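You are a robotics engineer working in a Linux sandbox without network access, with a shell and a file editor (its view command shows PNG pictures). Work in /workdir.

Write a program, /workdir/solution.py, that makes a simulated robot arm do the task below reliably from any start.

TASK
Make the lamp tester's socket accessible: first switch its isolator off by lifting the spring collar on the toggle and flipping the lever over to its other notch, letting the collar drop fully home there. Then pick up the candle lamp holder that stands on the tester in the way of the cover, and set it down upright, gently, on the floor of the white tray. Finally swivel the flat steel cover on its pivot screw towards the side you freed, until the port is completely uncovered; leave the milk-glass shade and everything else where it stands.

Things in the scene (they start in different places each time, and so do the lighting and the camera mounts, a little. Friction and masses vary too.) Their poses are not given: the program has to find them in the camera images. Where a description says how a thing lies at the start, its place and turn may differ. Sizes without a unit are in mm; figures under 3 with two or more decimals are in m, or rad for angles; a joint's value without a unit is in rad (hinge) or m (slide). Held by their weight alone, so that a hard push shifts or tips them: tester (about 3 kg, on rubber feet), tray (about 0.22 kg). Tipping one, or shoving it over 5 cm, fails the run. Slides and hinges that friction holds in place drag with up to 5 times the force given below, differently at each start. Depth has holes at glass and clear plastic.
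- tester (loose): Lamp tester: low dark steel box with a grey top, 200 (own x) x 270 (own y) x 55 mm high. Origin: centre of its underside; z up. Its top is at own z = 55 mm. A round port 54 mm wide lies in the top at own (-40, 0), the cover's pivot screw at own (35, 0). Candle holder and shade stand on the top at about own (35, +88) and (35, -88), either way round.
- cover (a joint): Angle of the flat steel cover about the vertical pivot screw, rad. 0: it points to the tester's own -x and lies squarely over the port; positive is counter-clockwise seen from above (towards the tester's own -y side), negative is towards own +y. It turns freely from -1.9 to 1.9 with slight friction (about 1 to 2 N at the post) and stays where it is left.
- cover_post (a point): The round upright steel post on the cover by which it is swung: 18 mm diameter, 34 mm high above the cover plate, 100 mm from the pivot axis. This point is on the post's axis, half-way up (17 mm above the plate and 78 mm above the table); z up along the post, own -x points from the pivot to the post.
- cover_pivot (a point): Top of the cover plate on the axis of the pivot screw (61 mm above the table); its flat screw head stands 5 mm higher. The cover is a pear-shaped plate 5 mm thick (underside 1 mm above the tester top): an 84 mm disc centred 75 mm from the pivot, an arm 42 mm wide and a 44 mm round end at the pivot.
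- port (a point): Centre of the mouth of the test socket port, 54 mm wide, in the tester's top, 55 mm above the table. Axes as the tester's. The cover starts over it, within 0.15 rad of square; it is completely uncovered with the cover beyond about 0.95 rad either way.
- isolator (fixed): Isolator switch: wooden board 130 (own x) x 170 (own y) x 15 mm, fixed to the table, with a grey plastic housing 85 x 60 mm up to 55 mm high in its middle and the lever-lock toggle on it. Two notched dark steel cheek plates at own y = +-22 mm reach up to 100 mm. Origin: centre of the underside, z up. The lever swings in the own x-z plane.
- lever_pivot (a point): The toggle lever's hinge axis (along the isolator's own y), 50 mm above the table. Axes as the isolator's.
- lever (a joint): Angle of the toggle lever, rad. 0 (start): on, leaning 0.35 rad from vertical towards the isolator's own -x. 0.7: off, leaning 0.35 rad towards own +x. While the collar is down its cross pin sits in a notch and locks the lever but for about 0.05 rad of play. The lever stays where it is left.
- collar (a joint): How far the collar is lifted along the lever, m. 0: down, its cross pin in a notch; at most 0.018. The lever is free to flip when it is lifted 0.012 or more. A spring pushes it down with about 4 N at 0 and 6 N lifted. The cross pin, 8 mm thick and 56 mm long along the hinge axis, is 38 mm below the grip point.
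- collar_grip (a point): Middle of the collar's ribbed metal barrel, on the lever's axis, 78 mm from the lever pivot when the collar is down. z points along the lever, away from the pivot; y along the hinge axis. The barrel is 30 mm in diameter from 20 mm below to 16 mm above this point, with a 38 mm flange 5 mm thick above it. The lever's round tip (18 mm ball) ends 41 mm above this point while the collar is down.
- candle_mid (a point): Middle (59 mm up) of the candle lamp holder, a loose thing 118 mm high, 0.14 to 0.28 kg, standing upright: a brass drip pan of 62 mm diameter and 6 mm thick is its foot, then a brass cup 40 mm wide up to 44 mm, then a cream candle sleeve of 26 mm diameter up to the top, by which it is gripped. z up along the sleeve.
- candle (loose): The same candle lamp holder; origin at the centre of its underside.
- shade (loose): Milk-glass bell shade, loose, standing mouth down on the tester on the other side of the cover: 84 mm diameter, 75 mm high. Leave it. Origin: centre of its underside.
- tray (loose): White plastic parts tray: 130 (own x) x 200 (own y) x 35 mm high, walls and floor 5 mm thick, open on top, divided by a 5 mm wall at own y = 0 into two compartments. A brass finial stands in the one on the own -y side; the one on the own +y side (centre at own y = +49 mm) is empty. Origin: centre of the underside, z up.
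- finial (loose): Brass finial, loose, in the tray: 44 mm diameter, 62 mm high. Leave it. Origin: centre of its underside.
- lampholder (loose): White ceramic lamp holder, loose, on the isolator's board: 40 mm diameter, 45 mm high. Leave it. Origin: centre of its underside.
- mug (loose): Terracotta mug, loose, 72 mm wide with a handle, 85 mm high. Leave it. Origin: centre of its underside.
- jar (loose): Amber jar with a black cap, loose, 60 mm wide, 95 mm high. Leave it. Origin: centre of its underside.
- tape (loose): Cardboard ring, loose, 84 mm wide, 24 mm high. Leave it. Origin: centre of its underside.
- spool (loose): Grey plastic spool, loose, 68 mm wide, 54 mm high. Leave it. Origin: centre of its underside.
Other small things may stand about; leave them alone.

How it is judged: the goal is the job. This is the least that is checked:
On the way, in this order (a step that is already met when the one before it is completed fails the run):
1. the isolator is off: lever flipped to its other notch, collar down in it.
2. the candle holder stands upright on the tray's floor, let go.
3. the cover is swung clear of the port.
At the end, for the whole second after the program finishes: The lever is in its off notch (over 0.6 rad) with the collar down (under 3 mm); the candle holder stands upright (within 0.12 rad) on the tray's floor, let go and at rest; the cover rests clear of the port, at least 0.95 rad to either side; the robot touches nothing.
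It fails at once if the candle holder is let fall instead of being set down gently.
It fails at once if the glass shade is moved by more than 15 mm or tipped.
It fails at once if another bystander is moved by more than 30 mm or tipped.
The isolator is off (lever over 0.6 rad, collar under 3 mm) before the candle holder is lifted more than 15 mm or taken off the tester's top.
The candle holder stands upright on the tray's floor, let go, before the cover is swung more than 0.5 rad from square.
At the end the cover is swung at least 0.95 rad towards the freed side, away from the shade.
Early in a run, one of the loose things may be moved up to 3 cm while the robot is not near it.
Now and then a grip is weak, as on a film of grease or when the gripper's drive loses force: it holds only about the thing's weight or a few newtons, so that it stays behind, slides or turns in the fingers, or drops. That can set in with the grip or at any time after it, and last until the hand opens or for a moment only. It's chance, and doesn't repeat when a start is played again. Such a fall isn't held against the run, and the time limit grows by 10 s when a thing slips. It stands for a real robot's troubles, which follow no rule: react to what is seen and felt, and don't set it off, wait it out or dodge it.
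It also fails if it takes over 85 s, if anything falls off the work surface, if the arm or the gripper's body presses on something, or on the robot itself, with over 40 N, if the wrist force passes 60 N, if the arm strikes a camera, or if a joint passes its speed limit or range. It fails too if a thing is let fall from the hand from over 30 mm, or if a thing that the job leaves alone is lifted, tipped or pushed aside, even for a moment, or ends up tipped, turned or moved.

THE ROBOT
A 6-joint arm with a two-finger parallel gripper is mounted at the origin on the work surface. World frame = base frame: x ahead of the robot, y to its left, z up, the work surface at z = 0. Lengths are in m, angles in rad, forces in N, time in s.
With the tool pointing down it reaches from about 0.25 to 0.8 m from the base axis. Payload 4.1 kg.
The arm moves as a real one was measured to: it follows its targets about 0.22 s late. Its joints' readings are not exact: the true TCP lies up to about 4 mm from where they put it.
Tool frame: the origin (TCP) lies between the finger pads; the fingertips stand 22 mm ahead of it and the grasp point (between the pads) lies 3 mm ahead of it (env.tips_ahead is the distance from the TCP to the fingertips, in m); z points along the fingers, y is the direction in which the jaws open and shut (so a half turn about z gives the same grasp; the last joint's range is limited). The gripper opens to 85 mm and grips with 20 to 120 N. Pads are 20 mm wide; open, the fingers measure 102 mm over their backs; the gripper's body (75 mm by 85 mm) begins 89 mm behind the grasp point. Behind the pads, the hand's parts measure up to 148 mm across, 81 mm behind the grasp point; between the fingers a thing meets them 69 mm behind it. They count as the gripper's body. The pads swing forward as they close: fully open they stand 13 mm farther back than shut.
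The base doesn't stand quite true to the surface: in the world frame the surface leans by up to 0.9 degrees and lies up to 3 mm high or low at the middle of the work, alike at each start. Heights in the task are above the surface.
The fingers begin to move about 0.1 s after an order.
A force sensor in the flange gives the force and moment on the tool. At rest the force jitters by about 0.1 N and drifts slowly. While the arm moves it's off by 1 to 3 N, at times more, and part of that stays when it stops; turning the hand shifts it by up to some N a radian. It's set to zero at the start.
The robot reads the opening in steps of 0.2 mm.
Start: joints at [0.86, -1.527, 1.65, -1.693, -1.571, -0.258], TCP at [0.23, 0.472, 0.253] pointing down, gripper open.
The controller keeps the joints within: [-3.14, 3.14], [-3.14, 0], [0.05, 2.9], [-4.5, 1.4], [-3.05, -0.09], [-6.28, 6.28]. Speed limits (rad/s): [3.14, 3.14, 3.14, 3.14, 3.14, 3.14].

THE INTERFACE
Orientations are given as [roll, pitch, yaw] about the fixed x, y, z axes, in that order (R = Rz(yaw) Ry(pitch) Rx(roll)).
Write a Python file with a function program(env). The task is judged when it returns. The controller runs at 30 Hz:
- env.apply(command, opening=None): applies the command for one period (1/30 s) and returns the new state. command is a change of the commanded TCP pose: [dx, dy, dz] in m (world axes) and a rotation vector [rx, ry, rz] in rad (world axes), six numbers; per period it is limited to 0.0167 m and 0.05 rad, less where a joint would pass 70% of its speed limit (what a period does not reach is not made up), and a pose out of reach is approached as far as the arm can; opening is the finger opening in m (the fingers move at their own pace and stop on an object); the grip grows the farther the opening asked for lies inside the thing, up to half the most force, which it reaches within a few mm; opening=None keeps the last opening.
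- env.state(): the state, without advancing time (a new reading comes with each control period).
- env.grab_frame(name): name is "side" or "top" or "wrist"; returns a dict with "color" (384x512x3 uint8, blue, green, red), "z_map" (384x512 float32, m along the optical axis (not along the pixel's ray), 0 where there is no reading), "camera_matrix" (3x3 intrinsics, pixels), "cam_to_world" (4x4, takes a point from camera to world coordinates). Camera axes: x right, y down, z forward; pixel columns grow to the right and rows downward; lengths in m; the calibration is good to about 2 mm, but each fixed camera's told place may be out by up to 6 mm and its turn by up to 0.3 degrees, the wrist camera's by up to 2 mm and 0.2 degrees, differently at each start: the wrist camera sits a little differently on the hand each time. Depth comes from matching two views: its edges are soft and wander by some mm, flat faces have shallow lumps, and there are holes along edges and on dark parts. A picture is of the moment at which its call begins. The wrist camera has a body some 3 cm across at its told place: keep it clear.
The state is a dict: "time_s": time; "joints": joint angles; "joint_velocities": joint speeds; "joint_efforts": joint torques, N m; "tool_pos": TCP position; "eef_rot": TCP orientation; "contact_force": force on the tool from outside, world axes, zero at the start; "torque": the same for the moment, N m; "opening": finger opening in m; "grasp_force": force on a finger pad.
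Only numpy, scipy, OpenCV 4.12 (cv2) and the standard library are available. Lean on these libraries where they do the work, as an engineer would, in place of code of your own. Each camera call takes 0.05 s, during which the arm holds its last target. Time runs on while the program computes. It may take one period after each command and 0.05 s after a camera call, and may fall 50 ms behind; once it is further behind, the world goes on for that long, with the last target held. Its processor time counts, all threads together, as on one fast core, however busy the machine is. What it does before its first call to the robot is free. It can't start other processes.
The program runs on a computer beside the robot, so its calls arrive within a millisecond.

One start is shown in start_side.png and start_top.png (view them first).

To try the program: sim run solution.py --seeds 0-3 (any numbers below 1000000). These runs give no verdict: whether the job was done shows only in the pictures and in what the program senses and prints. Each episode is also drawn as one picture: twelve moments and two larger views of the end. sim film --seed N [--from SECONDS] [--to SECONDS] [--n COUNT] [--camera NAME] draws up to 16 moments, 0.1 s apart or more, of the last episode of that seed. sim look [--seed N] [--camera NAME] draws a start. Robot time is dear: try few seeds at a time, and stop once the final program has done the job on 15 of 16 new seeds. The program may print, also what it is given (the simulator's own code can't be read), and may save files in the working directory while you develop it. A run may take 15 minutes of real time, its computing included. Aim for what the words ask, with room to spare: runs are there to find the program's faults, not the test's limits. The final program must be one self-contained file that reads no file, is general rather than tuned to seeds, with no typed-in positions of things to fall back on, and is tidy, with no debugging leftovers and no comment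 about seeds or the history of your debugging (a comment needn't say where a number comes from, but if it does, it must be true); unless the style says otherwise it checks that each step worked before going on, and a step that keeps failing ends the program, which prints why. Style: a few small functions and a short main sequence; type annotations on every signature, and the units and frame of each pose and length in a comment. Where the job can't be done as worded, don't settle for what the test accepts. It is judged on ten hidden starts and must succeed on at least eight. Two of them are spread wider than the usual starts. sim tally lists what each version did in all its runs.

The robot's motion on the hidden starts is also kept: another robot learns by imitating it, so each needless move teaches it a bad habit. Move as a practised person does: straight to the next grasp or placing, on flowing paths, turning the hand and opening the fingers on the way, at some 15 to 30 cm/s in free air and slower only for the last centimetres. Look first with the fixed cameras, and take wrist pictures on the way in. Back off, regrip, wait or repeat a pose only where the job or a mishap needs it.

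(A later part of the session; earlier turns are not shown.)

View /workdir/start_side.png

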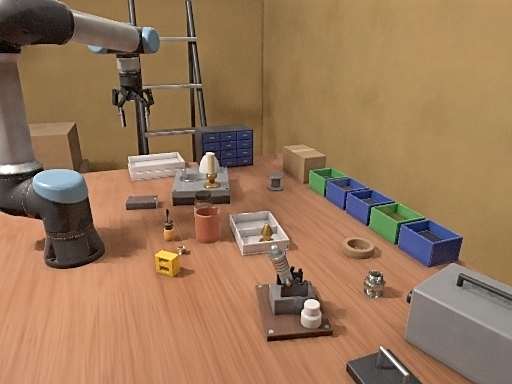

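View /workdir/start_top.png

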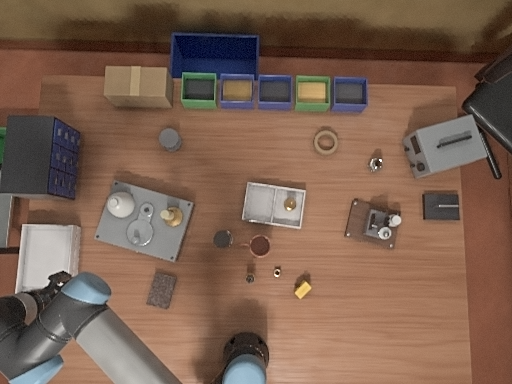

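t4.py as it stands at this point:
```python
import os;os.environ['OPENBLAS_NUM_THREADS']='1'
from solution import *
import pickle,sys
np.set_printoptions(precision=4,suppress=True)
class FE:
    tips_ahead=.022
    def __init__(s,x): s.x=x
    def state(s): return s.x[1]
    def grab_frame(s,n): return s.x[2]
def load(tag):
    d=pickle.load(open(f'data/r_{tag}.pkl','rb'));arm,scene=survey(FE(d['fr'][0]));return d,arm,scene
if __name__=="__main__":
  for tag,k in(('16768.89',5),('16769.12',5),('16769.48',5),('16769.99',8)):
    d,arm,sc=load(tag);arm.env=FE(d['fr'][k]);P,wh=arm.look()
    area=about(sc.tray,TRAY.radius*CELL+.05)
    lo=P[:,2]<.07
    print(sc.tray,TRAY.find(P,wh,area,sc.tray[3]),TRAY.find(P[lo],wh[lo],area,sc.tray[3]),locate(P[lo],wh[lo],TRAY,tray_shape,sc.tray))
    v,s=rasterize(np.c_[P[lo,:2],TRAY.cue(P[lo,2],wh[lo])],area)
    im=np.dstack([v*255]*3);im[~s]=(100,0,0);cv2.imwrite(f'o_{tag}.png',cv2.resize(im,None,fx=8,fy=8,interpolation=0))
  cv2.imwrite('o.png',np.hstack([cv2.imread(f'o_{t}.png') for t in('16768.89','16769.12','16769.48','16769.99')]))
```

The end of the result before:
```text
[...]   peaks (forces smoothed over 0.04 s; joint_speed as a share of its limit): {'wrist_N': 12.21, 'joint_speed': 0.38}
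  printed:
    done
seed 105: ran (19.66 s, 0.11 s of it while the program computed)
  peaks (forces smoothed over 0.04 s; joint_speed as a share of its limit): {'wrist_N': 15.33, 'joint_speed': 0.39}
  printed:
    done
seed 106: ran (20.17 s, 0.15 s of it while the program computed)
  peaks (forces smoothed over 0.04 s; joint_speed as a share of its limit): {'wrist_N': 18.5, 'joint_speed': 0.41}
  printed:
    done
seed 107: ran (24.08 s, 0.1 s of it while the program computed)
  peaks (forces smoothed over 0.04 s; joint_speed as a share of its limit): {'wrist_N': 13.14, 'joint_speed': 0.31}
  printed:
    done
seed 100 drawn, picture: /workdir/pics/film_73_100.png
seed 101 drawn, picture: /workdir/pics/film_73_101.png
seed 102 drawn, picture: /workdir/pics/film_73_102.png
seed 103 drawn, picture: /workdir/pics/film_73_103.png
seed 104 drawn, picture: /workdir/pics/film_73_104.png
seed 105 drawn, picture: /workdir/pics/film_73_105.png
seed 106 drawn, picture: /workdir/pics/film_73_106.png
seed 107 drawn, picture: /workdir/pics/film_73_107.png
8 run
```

```bash
cd /workdir; sim run solution.py --seeds 108-115 | grep -v drawn; cat > mt.py <<'E'
import cv2,glob,numpy as np,sys
for k,a in enumerate((100,108)):
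    T=[]
    for s in range(a,a+8):
        im=cv2.imread(sorted(glob.glob(f'pics/film_*_{s}.png'))[-1])
        f,l=im[0:225,0:300],im[450:675,900:1200]
        t=np.hstack([np.vstack([f,l]),im[675:1125,600:1200]]);cv2.putText(t,str(s),(310,440),0,1,(0,255,255),2);T.append(t)
    cv2.imwrite(f'm{k}.png',np.vstack([np.hstack(T[i:i+2]) for i in range(0,8,2)]))
E
python3 mt.py
```

View /workdir/m0.png

View /workdir/m1.png

```text
seed 108: ran (23.82 s, 0.07 s of it while the program computed)
  peaks (forces smoothed over 0.04 s; joint_speed as a share of its limit): {'wrist_N': 11.4, 'joint_speed': 0.34}
  printed:
    done
seed 109: ran (20.31 s, 0.16 s of it while the program computed)
  peaks (forces smoothed over 0.04 s; joint_speed as a share of its limit): {'wrist_N': 14.66, 'joint_speed': 0.42}
  printed:
    done
seed 110: ran (22.77 s, 0.09 s of it while the program computed)
  peaks (forces smoothed over 0.04 s; joint_speed as a share of its limit): {'wrist_N': 19.78, 'joint_speed': 0.39}
  printed:
    done
seed 111: ran (21.12 s, 0.14 s of it while the program computed)
  peaks (forces smoothed over 0.04 s; joint_speed as a share of its limit): {'wrist_N': 16.15, 'joint_speed': 0.32}
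  printed:
    done
seed 112: ran (22.78 s, 0.13 s of it while the program computed)
  peaks (forces smoothed over 0.04 s; joint_speed as a share of its limit): {'wrist_N': 11.48, 'joint_speed': 0.35}
  printed:
    done
seed 113: ran (21.17 s, 0.12 s of it while the program computed)
  peaks (forces smoothed over 0.04 s; joint_speed as a share of its limit): {'wrist_N': 18.88, 'joint_speed': 0.38}
  printed:
    done
seed 114: ran (20.17 s, 0.12 s of it while the program computed)
  peaks (forces smoothed over 0.04 s; joint_speed as a share of its limit): {'wrist_N': 18.73, 'joint_speed': 0.41}
  printed:
    done
seed 115: ran (23.01 s, 0.12 s of it while the program computed)
  peaks (forces smoothed over 0.04 s; joint_speed as a share of its limit): {'wrist_N': 10.9, 'joint_speed': 0.36}
  printed:
    done
8 run
```

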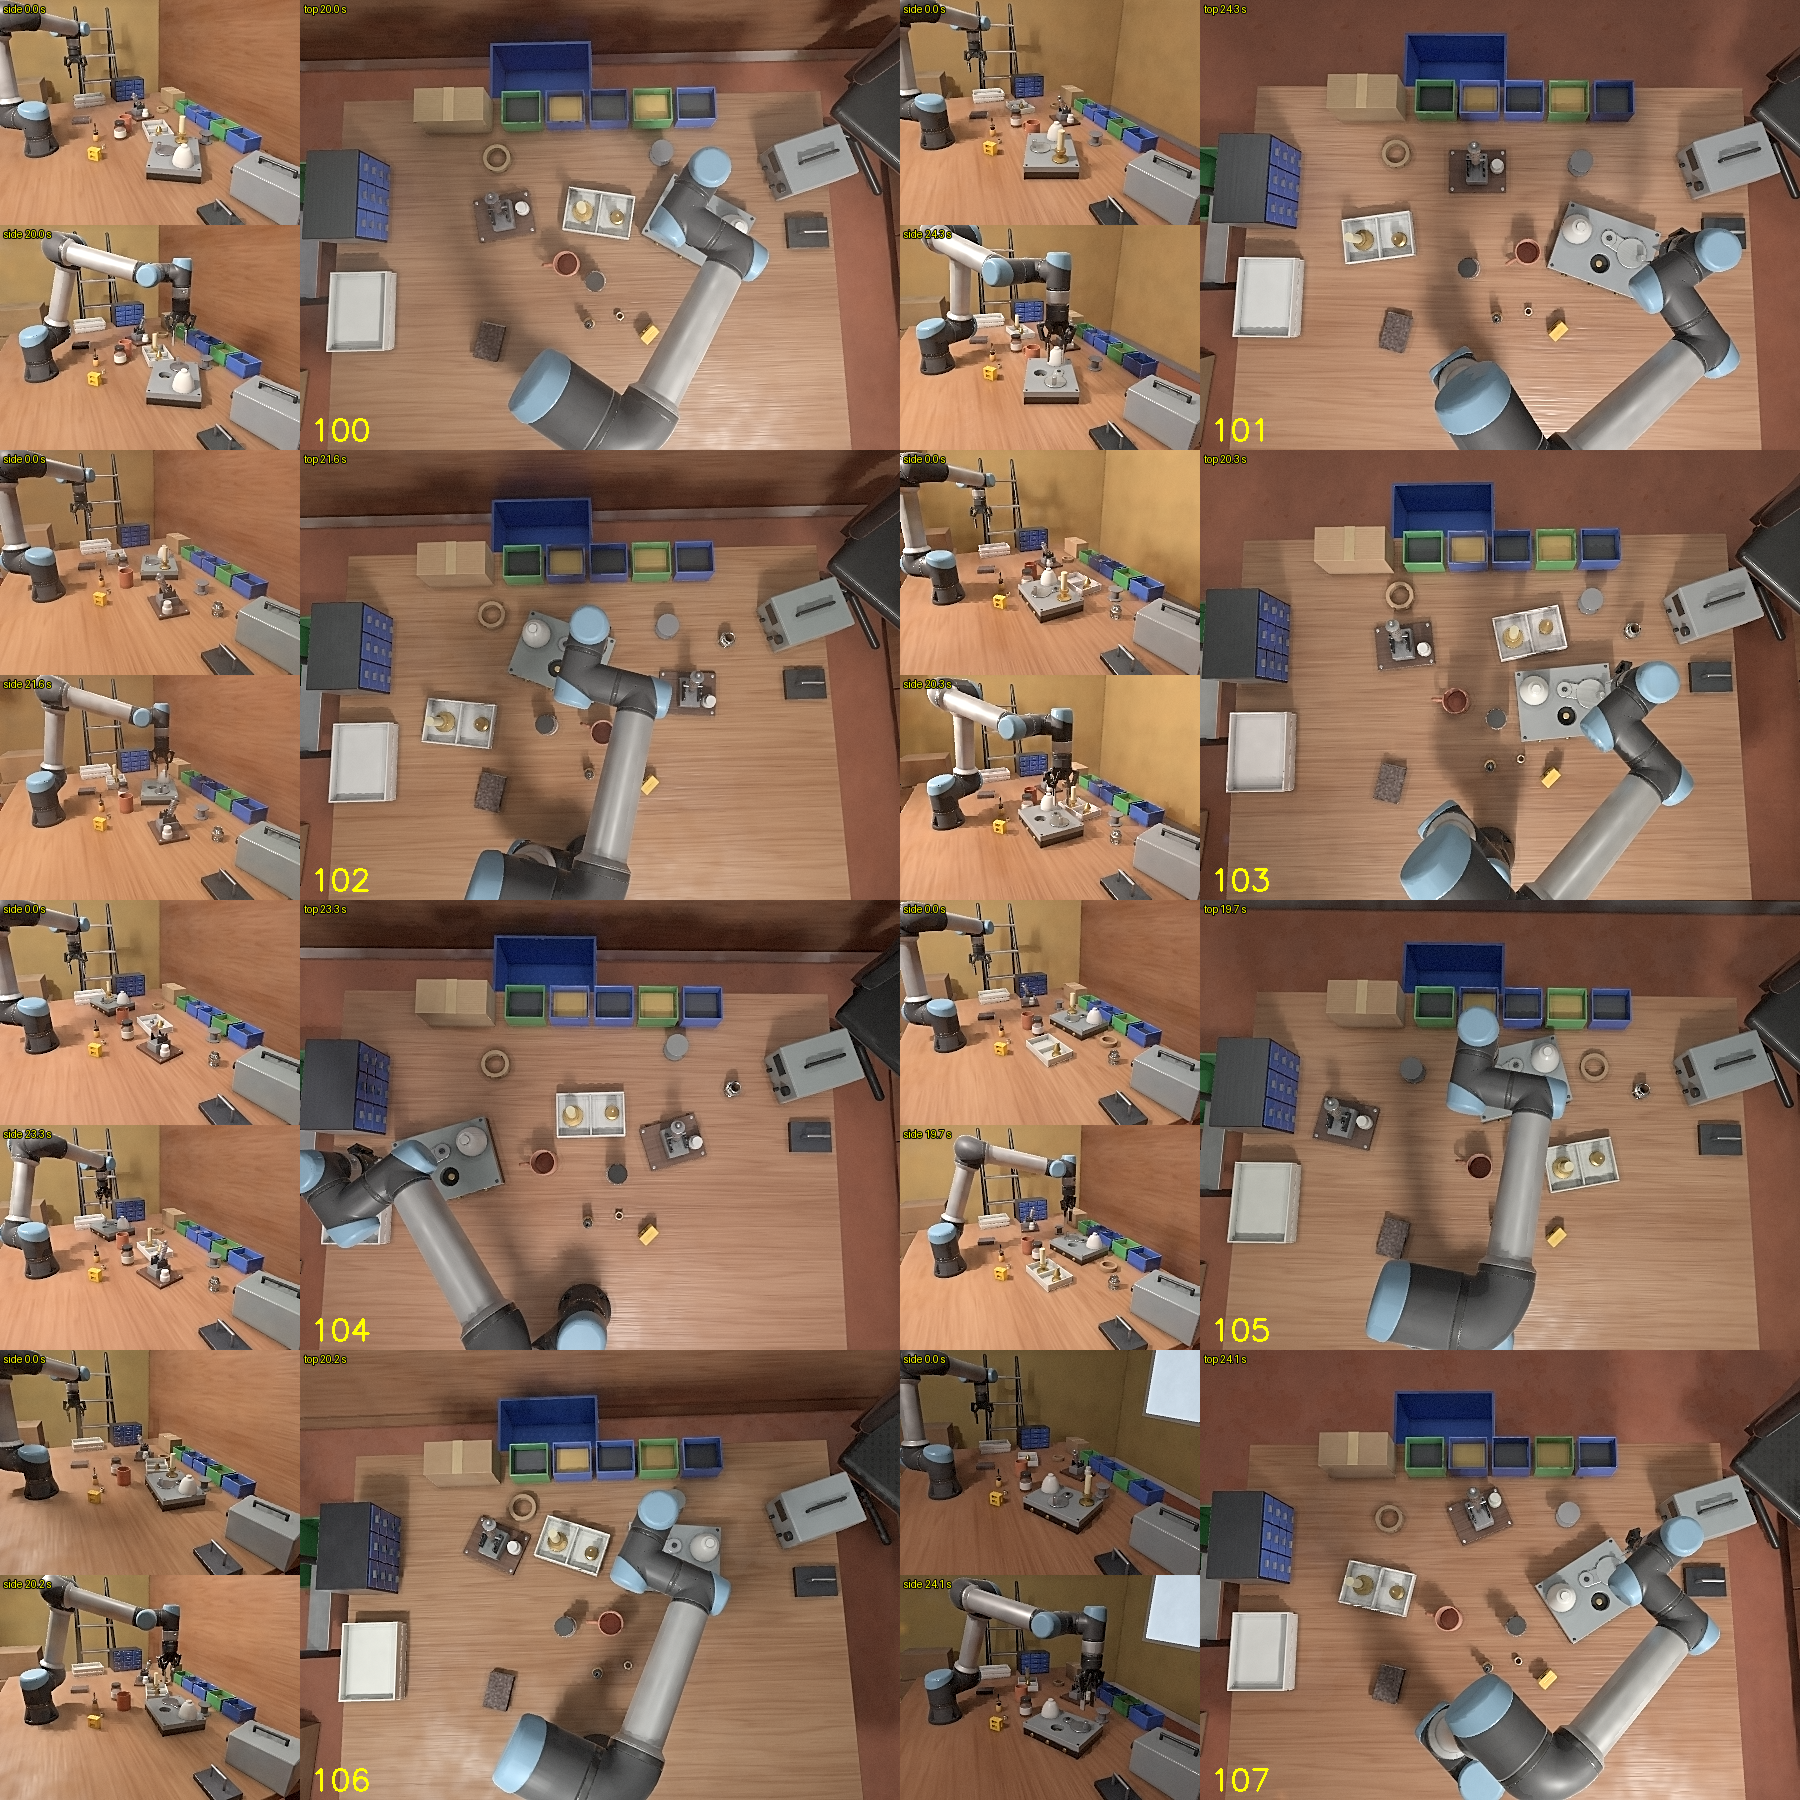

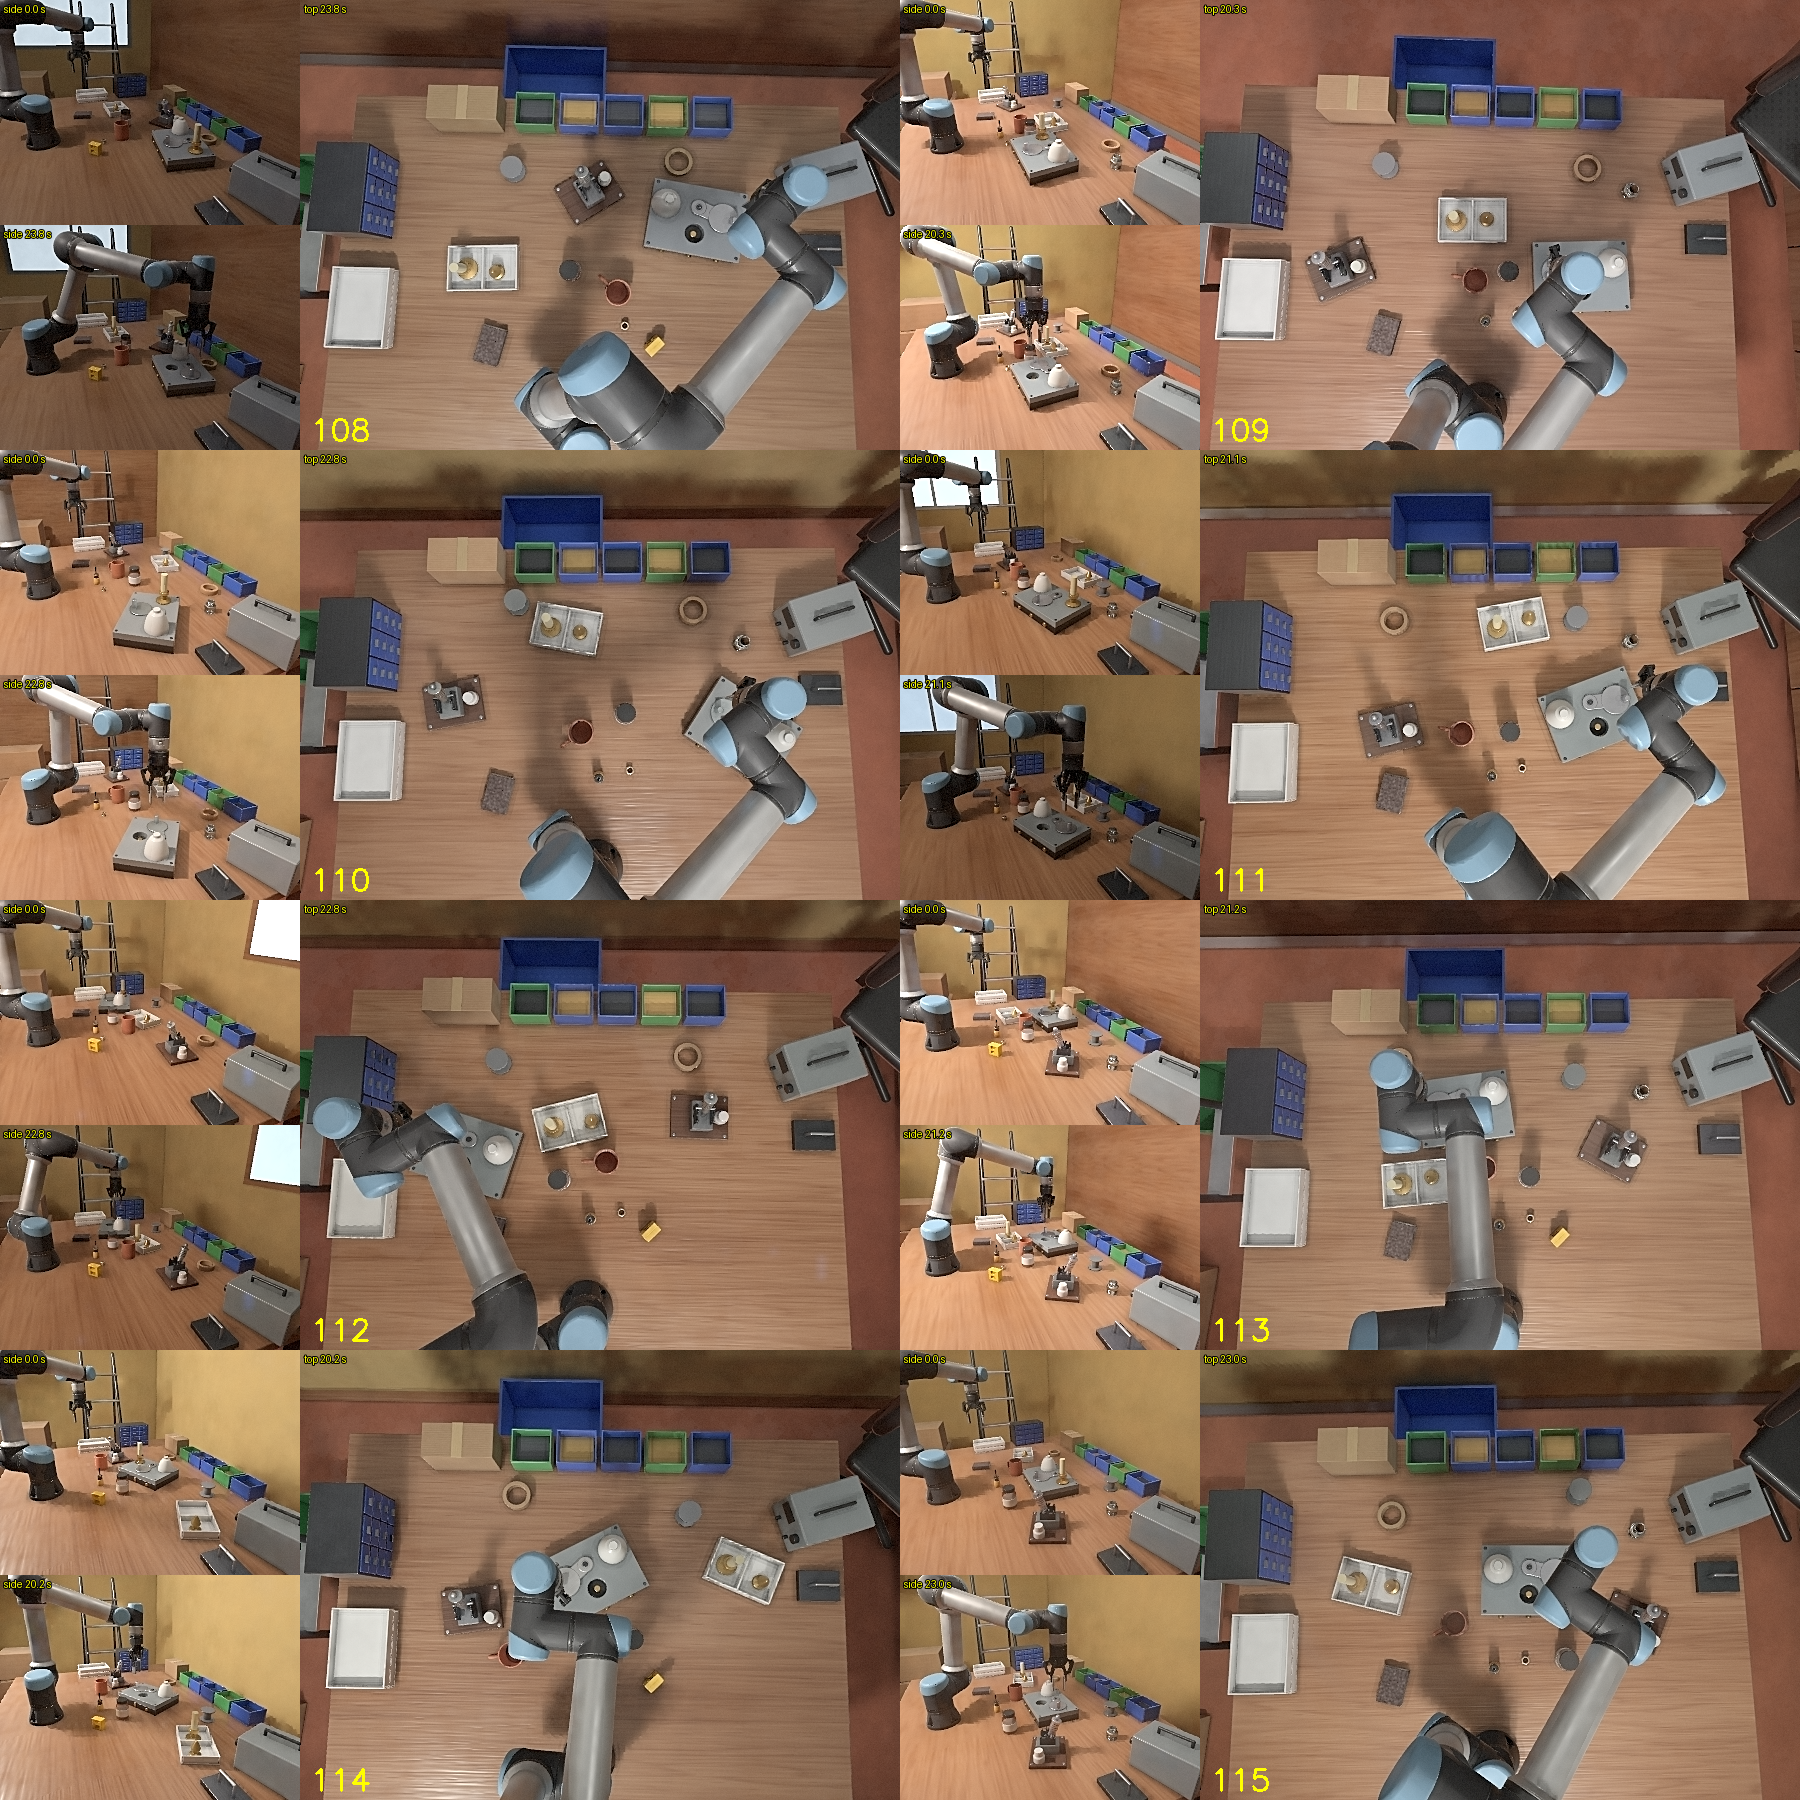

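```bash
cd /workdir; cat > t10.py <<'E'
from t4 import *
import glob,ast
for t,k in(('17320.31',6),('17320.18',6),('17560.43',9),('17561.01',8)):
    d,arm,sc=load(t);arm.env=FE(d['fr'][1]);arm.relevel(ground_level(arm.look()[0],0))
    arm.env=FE(d['fr'][k]);c=spot_candle(*arm.look(),sc,40)
    try: g,a=leaning_grasp(sc,c);print(t,c,'along',round((g-c[:3]-.009*UP)@sleeve_axis(c),3),'lean',np.arccos(-a.apply(UP)[2]).round(2))
    except StepFailed as e: print(t,e)
for f in sorted(glob.glob('data/r_*.pkl')):
    d=pickle.load(open(f,'rb'));L=d['log'];G=np.array([l[0]['grasp_force'] for l in L]);op=np.array([l[2] or 1 for l in L])
    dips=[round(L[i][0]['time_s'],1) for i in range(4,len(L)) if op[i]<.04 and op[i-4]==op[i] and G[i-1]>5 and G[i]<.7*G[i-1]]
    if dips: print(f,dips)
print(len(glob.glob('data/r_*.pkl')))
T=ast.parse(open('solution.py').read())
print([n.name for n in ast.walk(T) if isinstance(n,ast.FunctionDef) and (n.returns is None or any(a.annotation is None and a.arg!='self' for a in n.args.args))])
E
python3 t10.py; wc -l solution.py; grep -n -i -E 'seed|dbg|debug|open\(' solution.py; tail -50 solution.py; sim tally
```

```text
17320.31 [ 0.492  -0.2049  0.029   0.     -0.2431 -1.703 ] along 0.088 lean 0.65
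17320.18 [ 0.4617 -0.122   0.0284  0.      0.7234 -1.5614] along 0.088 lean 0.65
17560.43 [ 0.6673 -0.0294  0.0337  0.     -1.3294 -0.2984] along 0.088 lean 0.52
17561.01 [ 0.4726 -0.1718  0.029   0.     -1.5285 -0.7762] along 0.062 lean 0.48
data/r_16320.88.pkl [12.6, 12.7]
data/r_16769.99.pkl [11.4]
data/r_17320.03.pkl [12.2]
data/r_17320.18.pkl [11.8]
data/r_17320.31.pkl [12.9]
data/r_17320.41.pkl [11.6, 20.4, 20.5]
data/r_17560.43.pkl [12.1]
data/r_17560.55.pkl [11.7]
data/r_17561.01.pkl [13.1]
data/r_17561.21.pkl [13.2]
data/r_17996.63.pkl [5.2, 22.1]
data/r_17996.80.pkl [5.8, 22.4]
data/r_17996.82.pkl [5.0, 21.6]
37
[]
848 solution.py


# ---------------------------------------------------------------- the cover

def post_at(tester: Array, cover: float, radius: float = POST_RADIUS) -> Array:
    """TCP position for gripping the cover's post."""
    return place(tester, COVER_PIVOT + turn("z", cover) @ [-radius, 0, POST_GRIP])


def swing_cover(arm: Arm, tester: Array, goal: float) -> bool:
    """With the post in the fingers: take it round the pivot to a cover angle, the hand turning along."""
    count = int((0.4 + 1.1 * abs(goal - tester[4])) / DT)
    angles = tester[4] + (goal - tester[4]) * ease(np.linspace(0, 1, count))
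    radii = POST_RADIUS * (1 + 0.5 * (0.17 * np.gradient(angles, DT)) ** 2)  # the lagging arm cuts curves short
    path = np.array([post_at(tester, angle, radius) for angle, radius in zip(angles, radii)])
    return guide(arm, path, [pointing_down(tester[3] + angle) for angle in angles], slack=[5, 20, 5])


def open_cover(arm: Arm, scene: Scene) -> None:
    """Swing the cover to the freed side, and see that it stays clear of the port."""
    opening, sense = 0.045, -scene.side
    approach(arm, scene, post_at(scene.tester, 0), scene.tester[3], opening)
    points, hsv = arm.look()
    pose = locate(points, hsv, TESTER, tester_shape, scene.tester)
    plate = points[abs((points - place(pose, COVER_PIVOT)) @ turn("z", pose[3] + pose[4])[:, 1]) < 0.05]
    pose = fit(plate, tester_shape, pose, (0, 1, 4), pose[2] + TESTER_TOP - 0.001)
    for _ in range(TRIES):
        attitude = pointing_down(pose[3] + pose[4])
        if descend(arm, post_at(pose, pose[4]), attitude, opening, 0.035) and arm.close_on(POST_WIDTH, POST_BITE):
            swing_cover(arm, pose, sense * COVER_OPEN)
        withdraw(arm, opening, 0.08)
        guesses = [np.r_[pose[:4], sense * angle] for angle in np.arange(-0.2, 1.7, 0.06)]
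        pose = best_fit(within(arm.look()[0], about(pose, 0.16)), tester_shape, guesses, (4,), pose[2] + 0.0545)
        if sense * pose[4] > 1.1:
            arm.settle()
            return
        print(f"cover at {pose[4]:.2f} rad: not clear yet")
    raise StepFailed("the cover would not swing clear")


def program(env: Any) -> None:
    """Do the job; a step that keeps failing ends it."""
    try:
        arm, scene = survey(env)
        switch_off(arm, scene)
        move_candle(arm, scene)
        open_cover(arm, scene)
        print("done")
    except StepFailed as reason:
        print(f"stopped: {reason}")
version 1, cap.py: 24 runs, on seeds 0-23; peak wrist force 0 N, highest fall 0 mm, largest shift of a thing to be left alone 0 mm
version 2, p1.py: 4 runs, on seeds 0-3; peak wrist force 1 N, highest fall 0 mm, largest shift of a thing to be left alone 0 mm
version 3, dev.py: 2 runs, on seeds 0-1; peak wrist force 61 N, highest fall 0 mm, largest shift of a thing to be left alone 0 mm
version 4, dev.py: 4 runs, on seeds 0-3; peak wrist force 65 N, highest fall 0 mm, largest shift of a thing to be left alone 0 mm
version 5, dev.py: 4 runs, on seeds 0,2,4-5; peak wrist force 20 N, highest fall 0 mm, largest shift of a thing to be left alone 1 mm
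version 6, dev.py: 4 runs, on seeds 4-7; peak wrist force 17 N, highest fall 0 mm, largest shift of a thing to be left alone 0 mm
version 7, dev.py: 4 runs, on seeds 4-7; peak wrist force 58 N, highest fall 155 mm, largest shift of a thing to be left alone 15 mm
version 8, dev.py: 4 runs, on seeds 5-8; peak wrist force 68 N, highest fall 168 mm, largest shift of a thing to be left alone 13 mm
version 9, dev.py: 8 runs, on seeds 10-17; peak wrist force 21 N, highest fall 0 mm, largest shift of a thing to be left alone 0 mm
version 10, dev.py: 3 runs, on seeds 18-20; peak wrist force 39 N, highest fall 0 mm, largest shift of a thing to be left alone 0 mm
version 11, dev.py: 4 runs, on seeds 21-24; peak wrist force 22 N, highest fall 0 mm, largest shift of a thing to be left alone 0 mm
version 12, solution.py as it stands: 16 runs, on seeds 100-115; peak wrist force 20 N, highest fall 0 mm, largest shift of a thing to be left alone 0 mm
```

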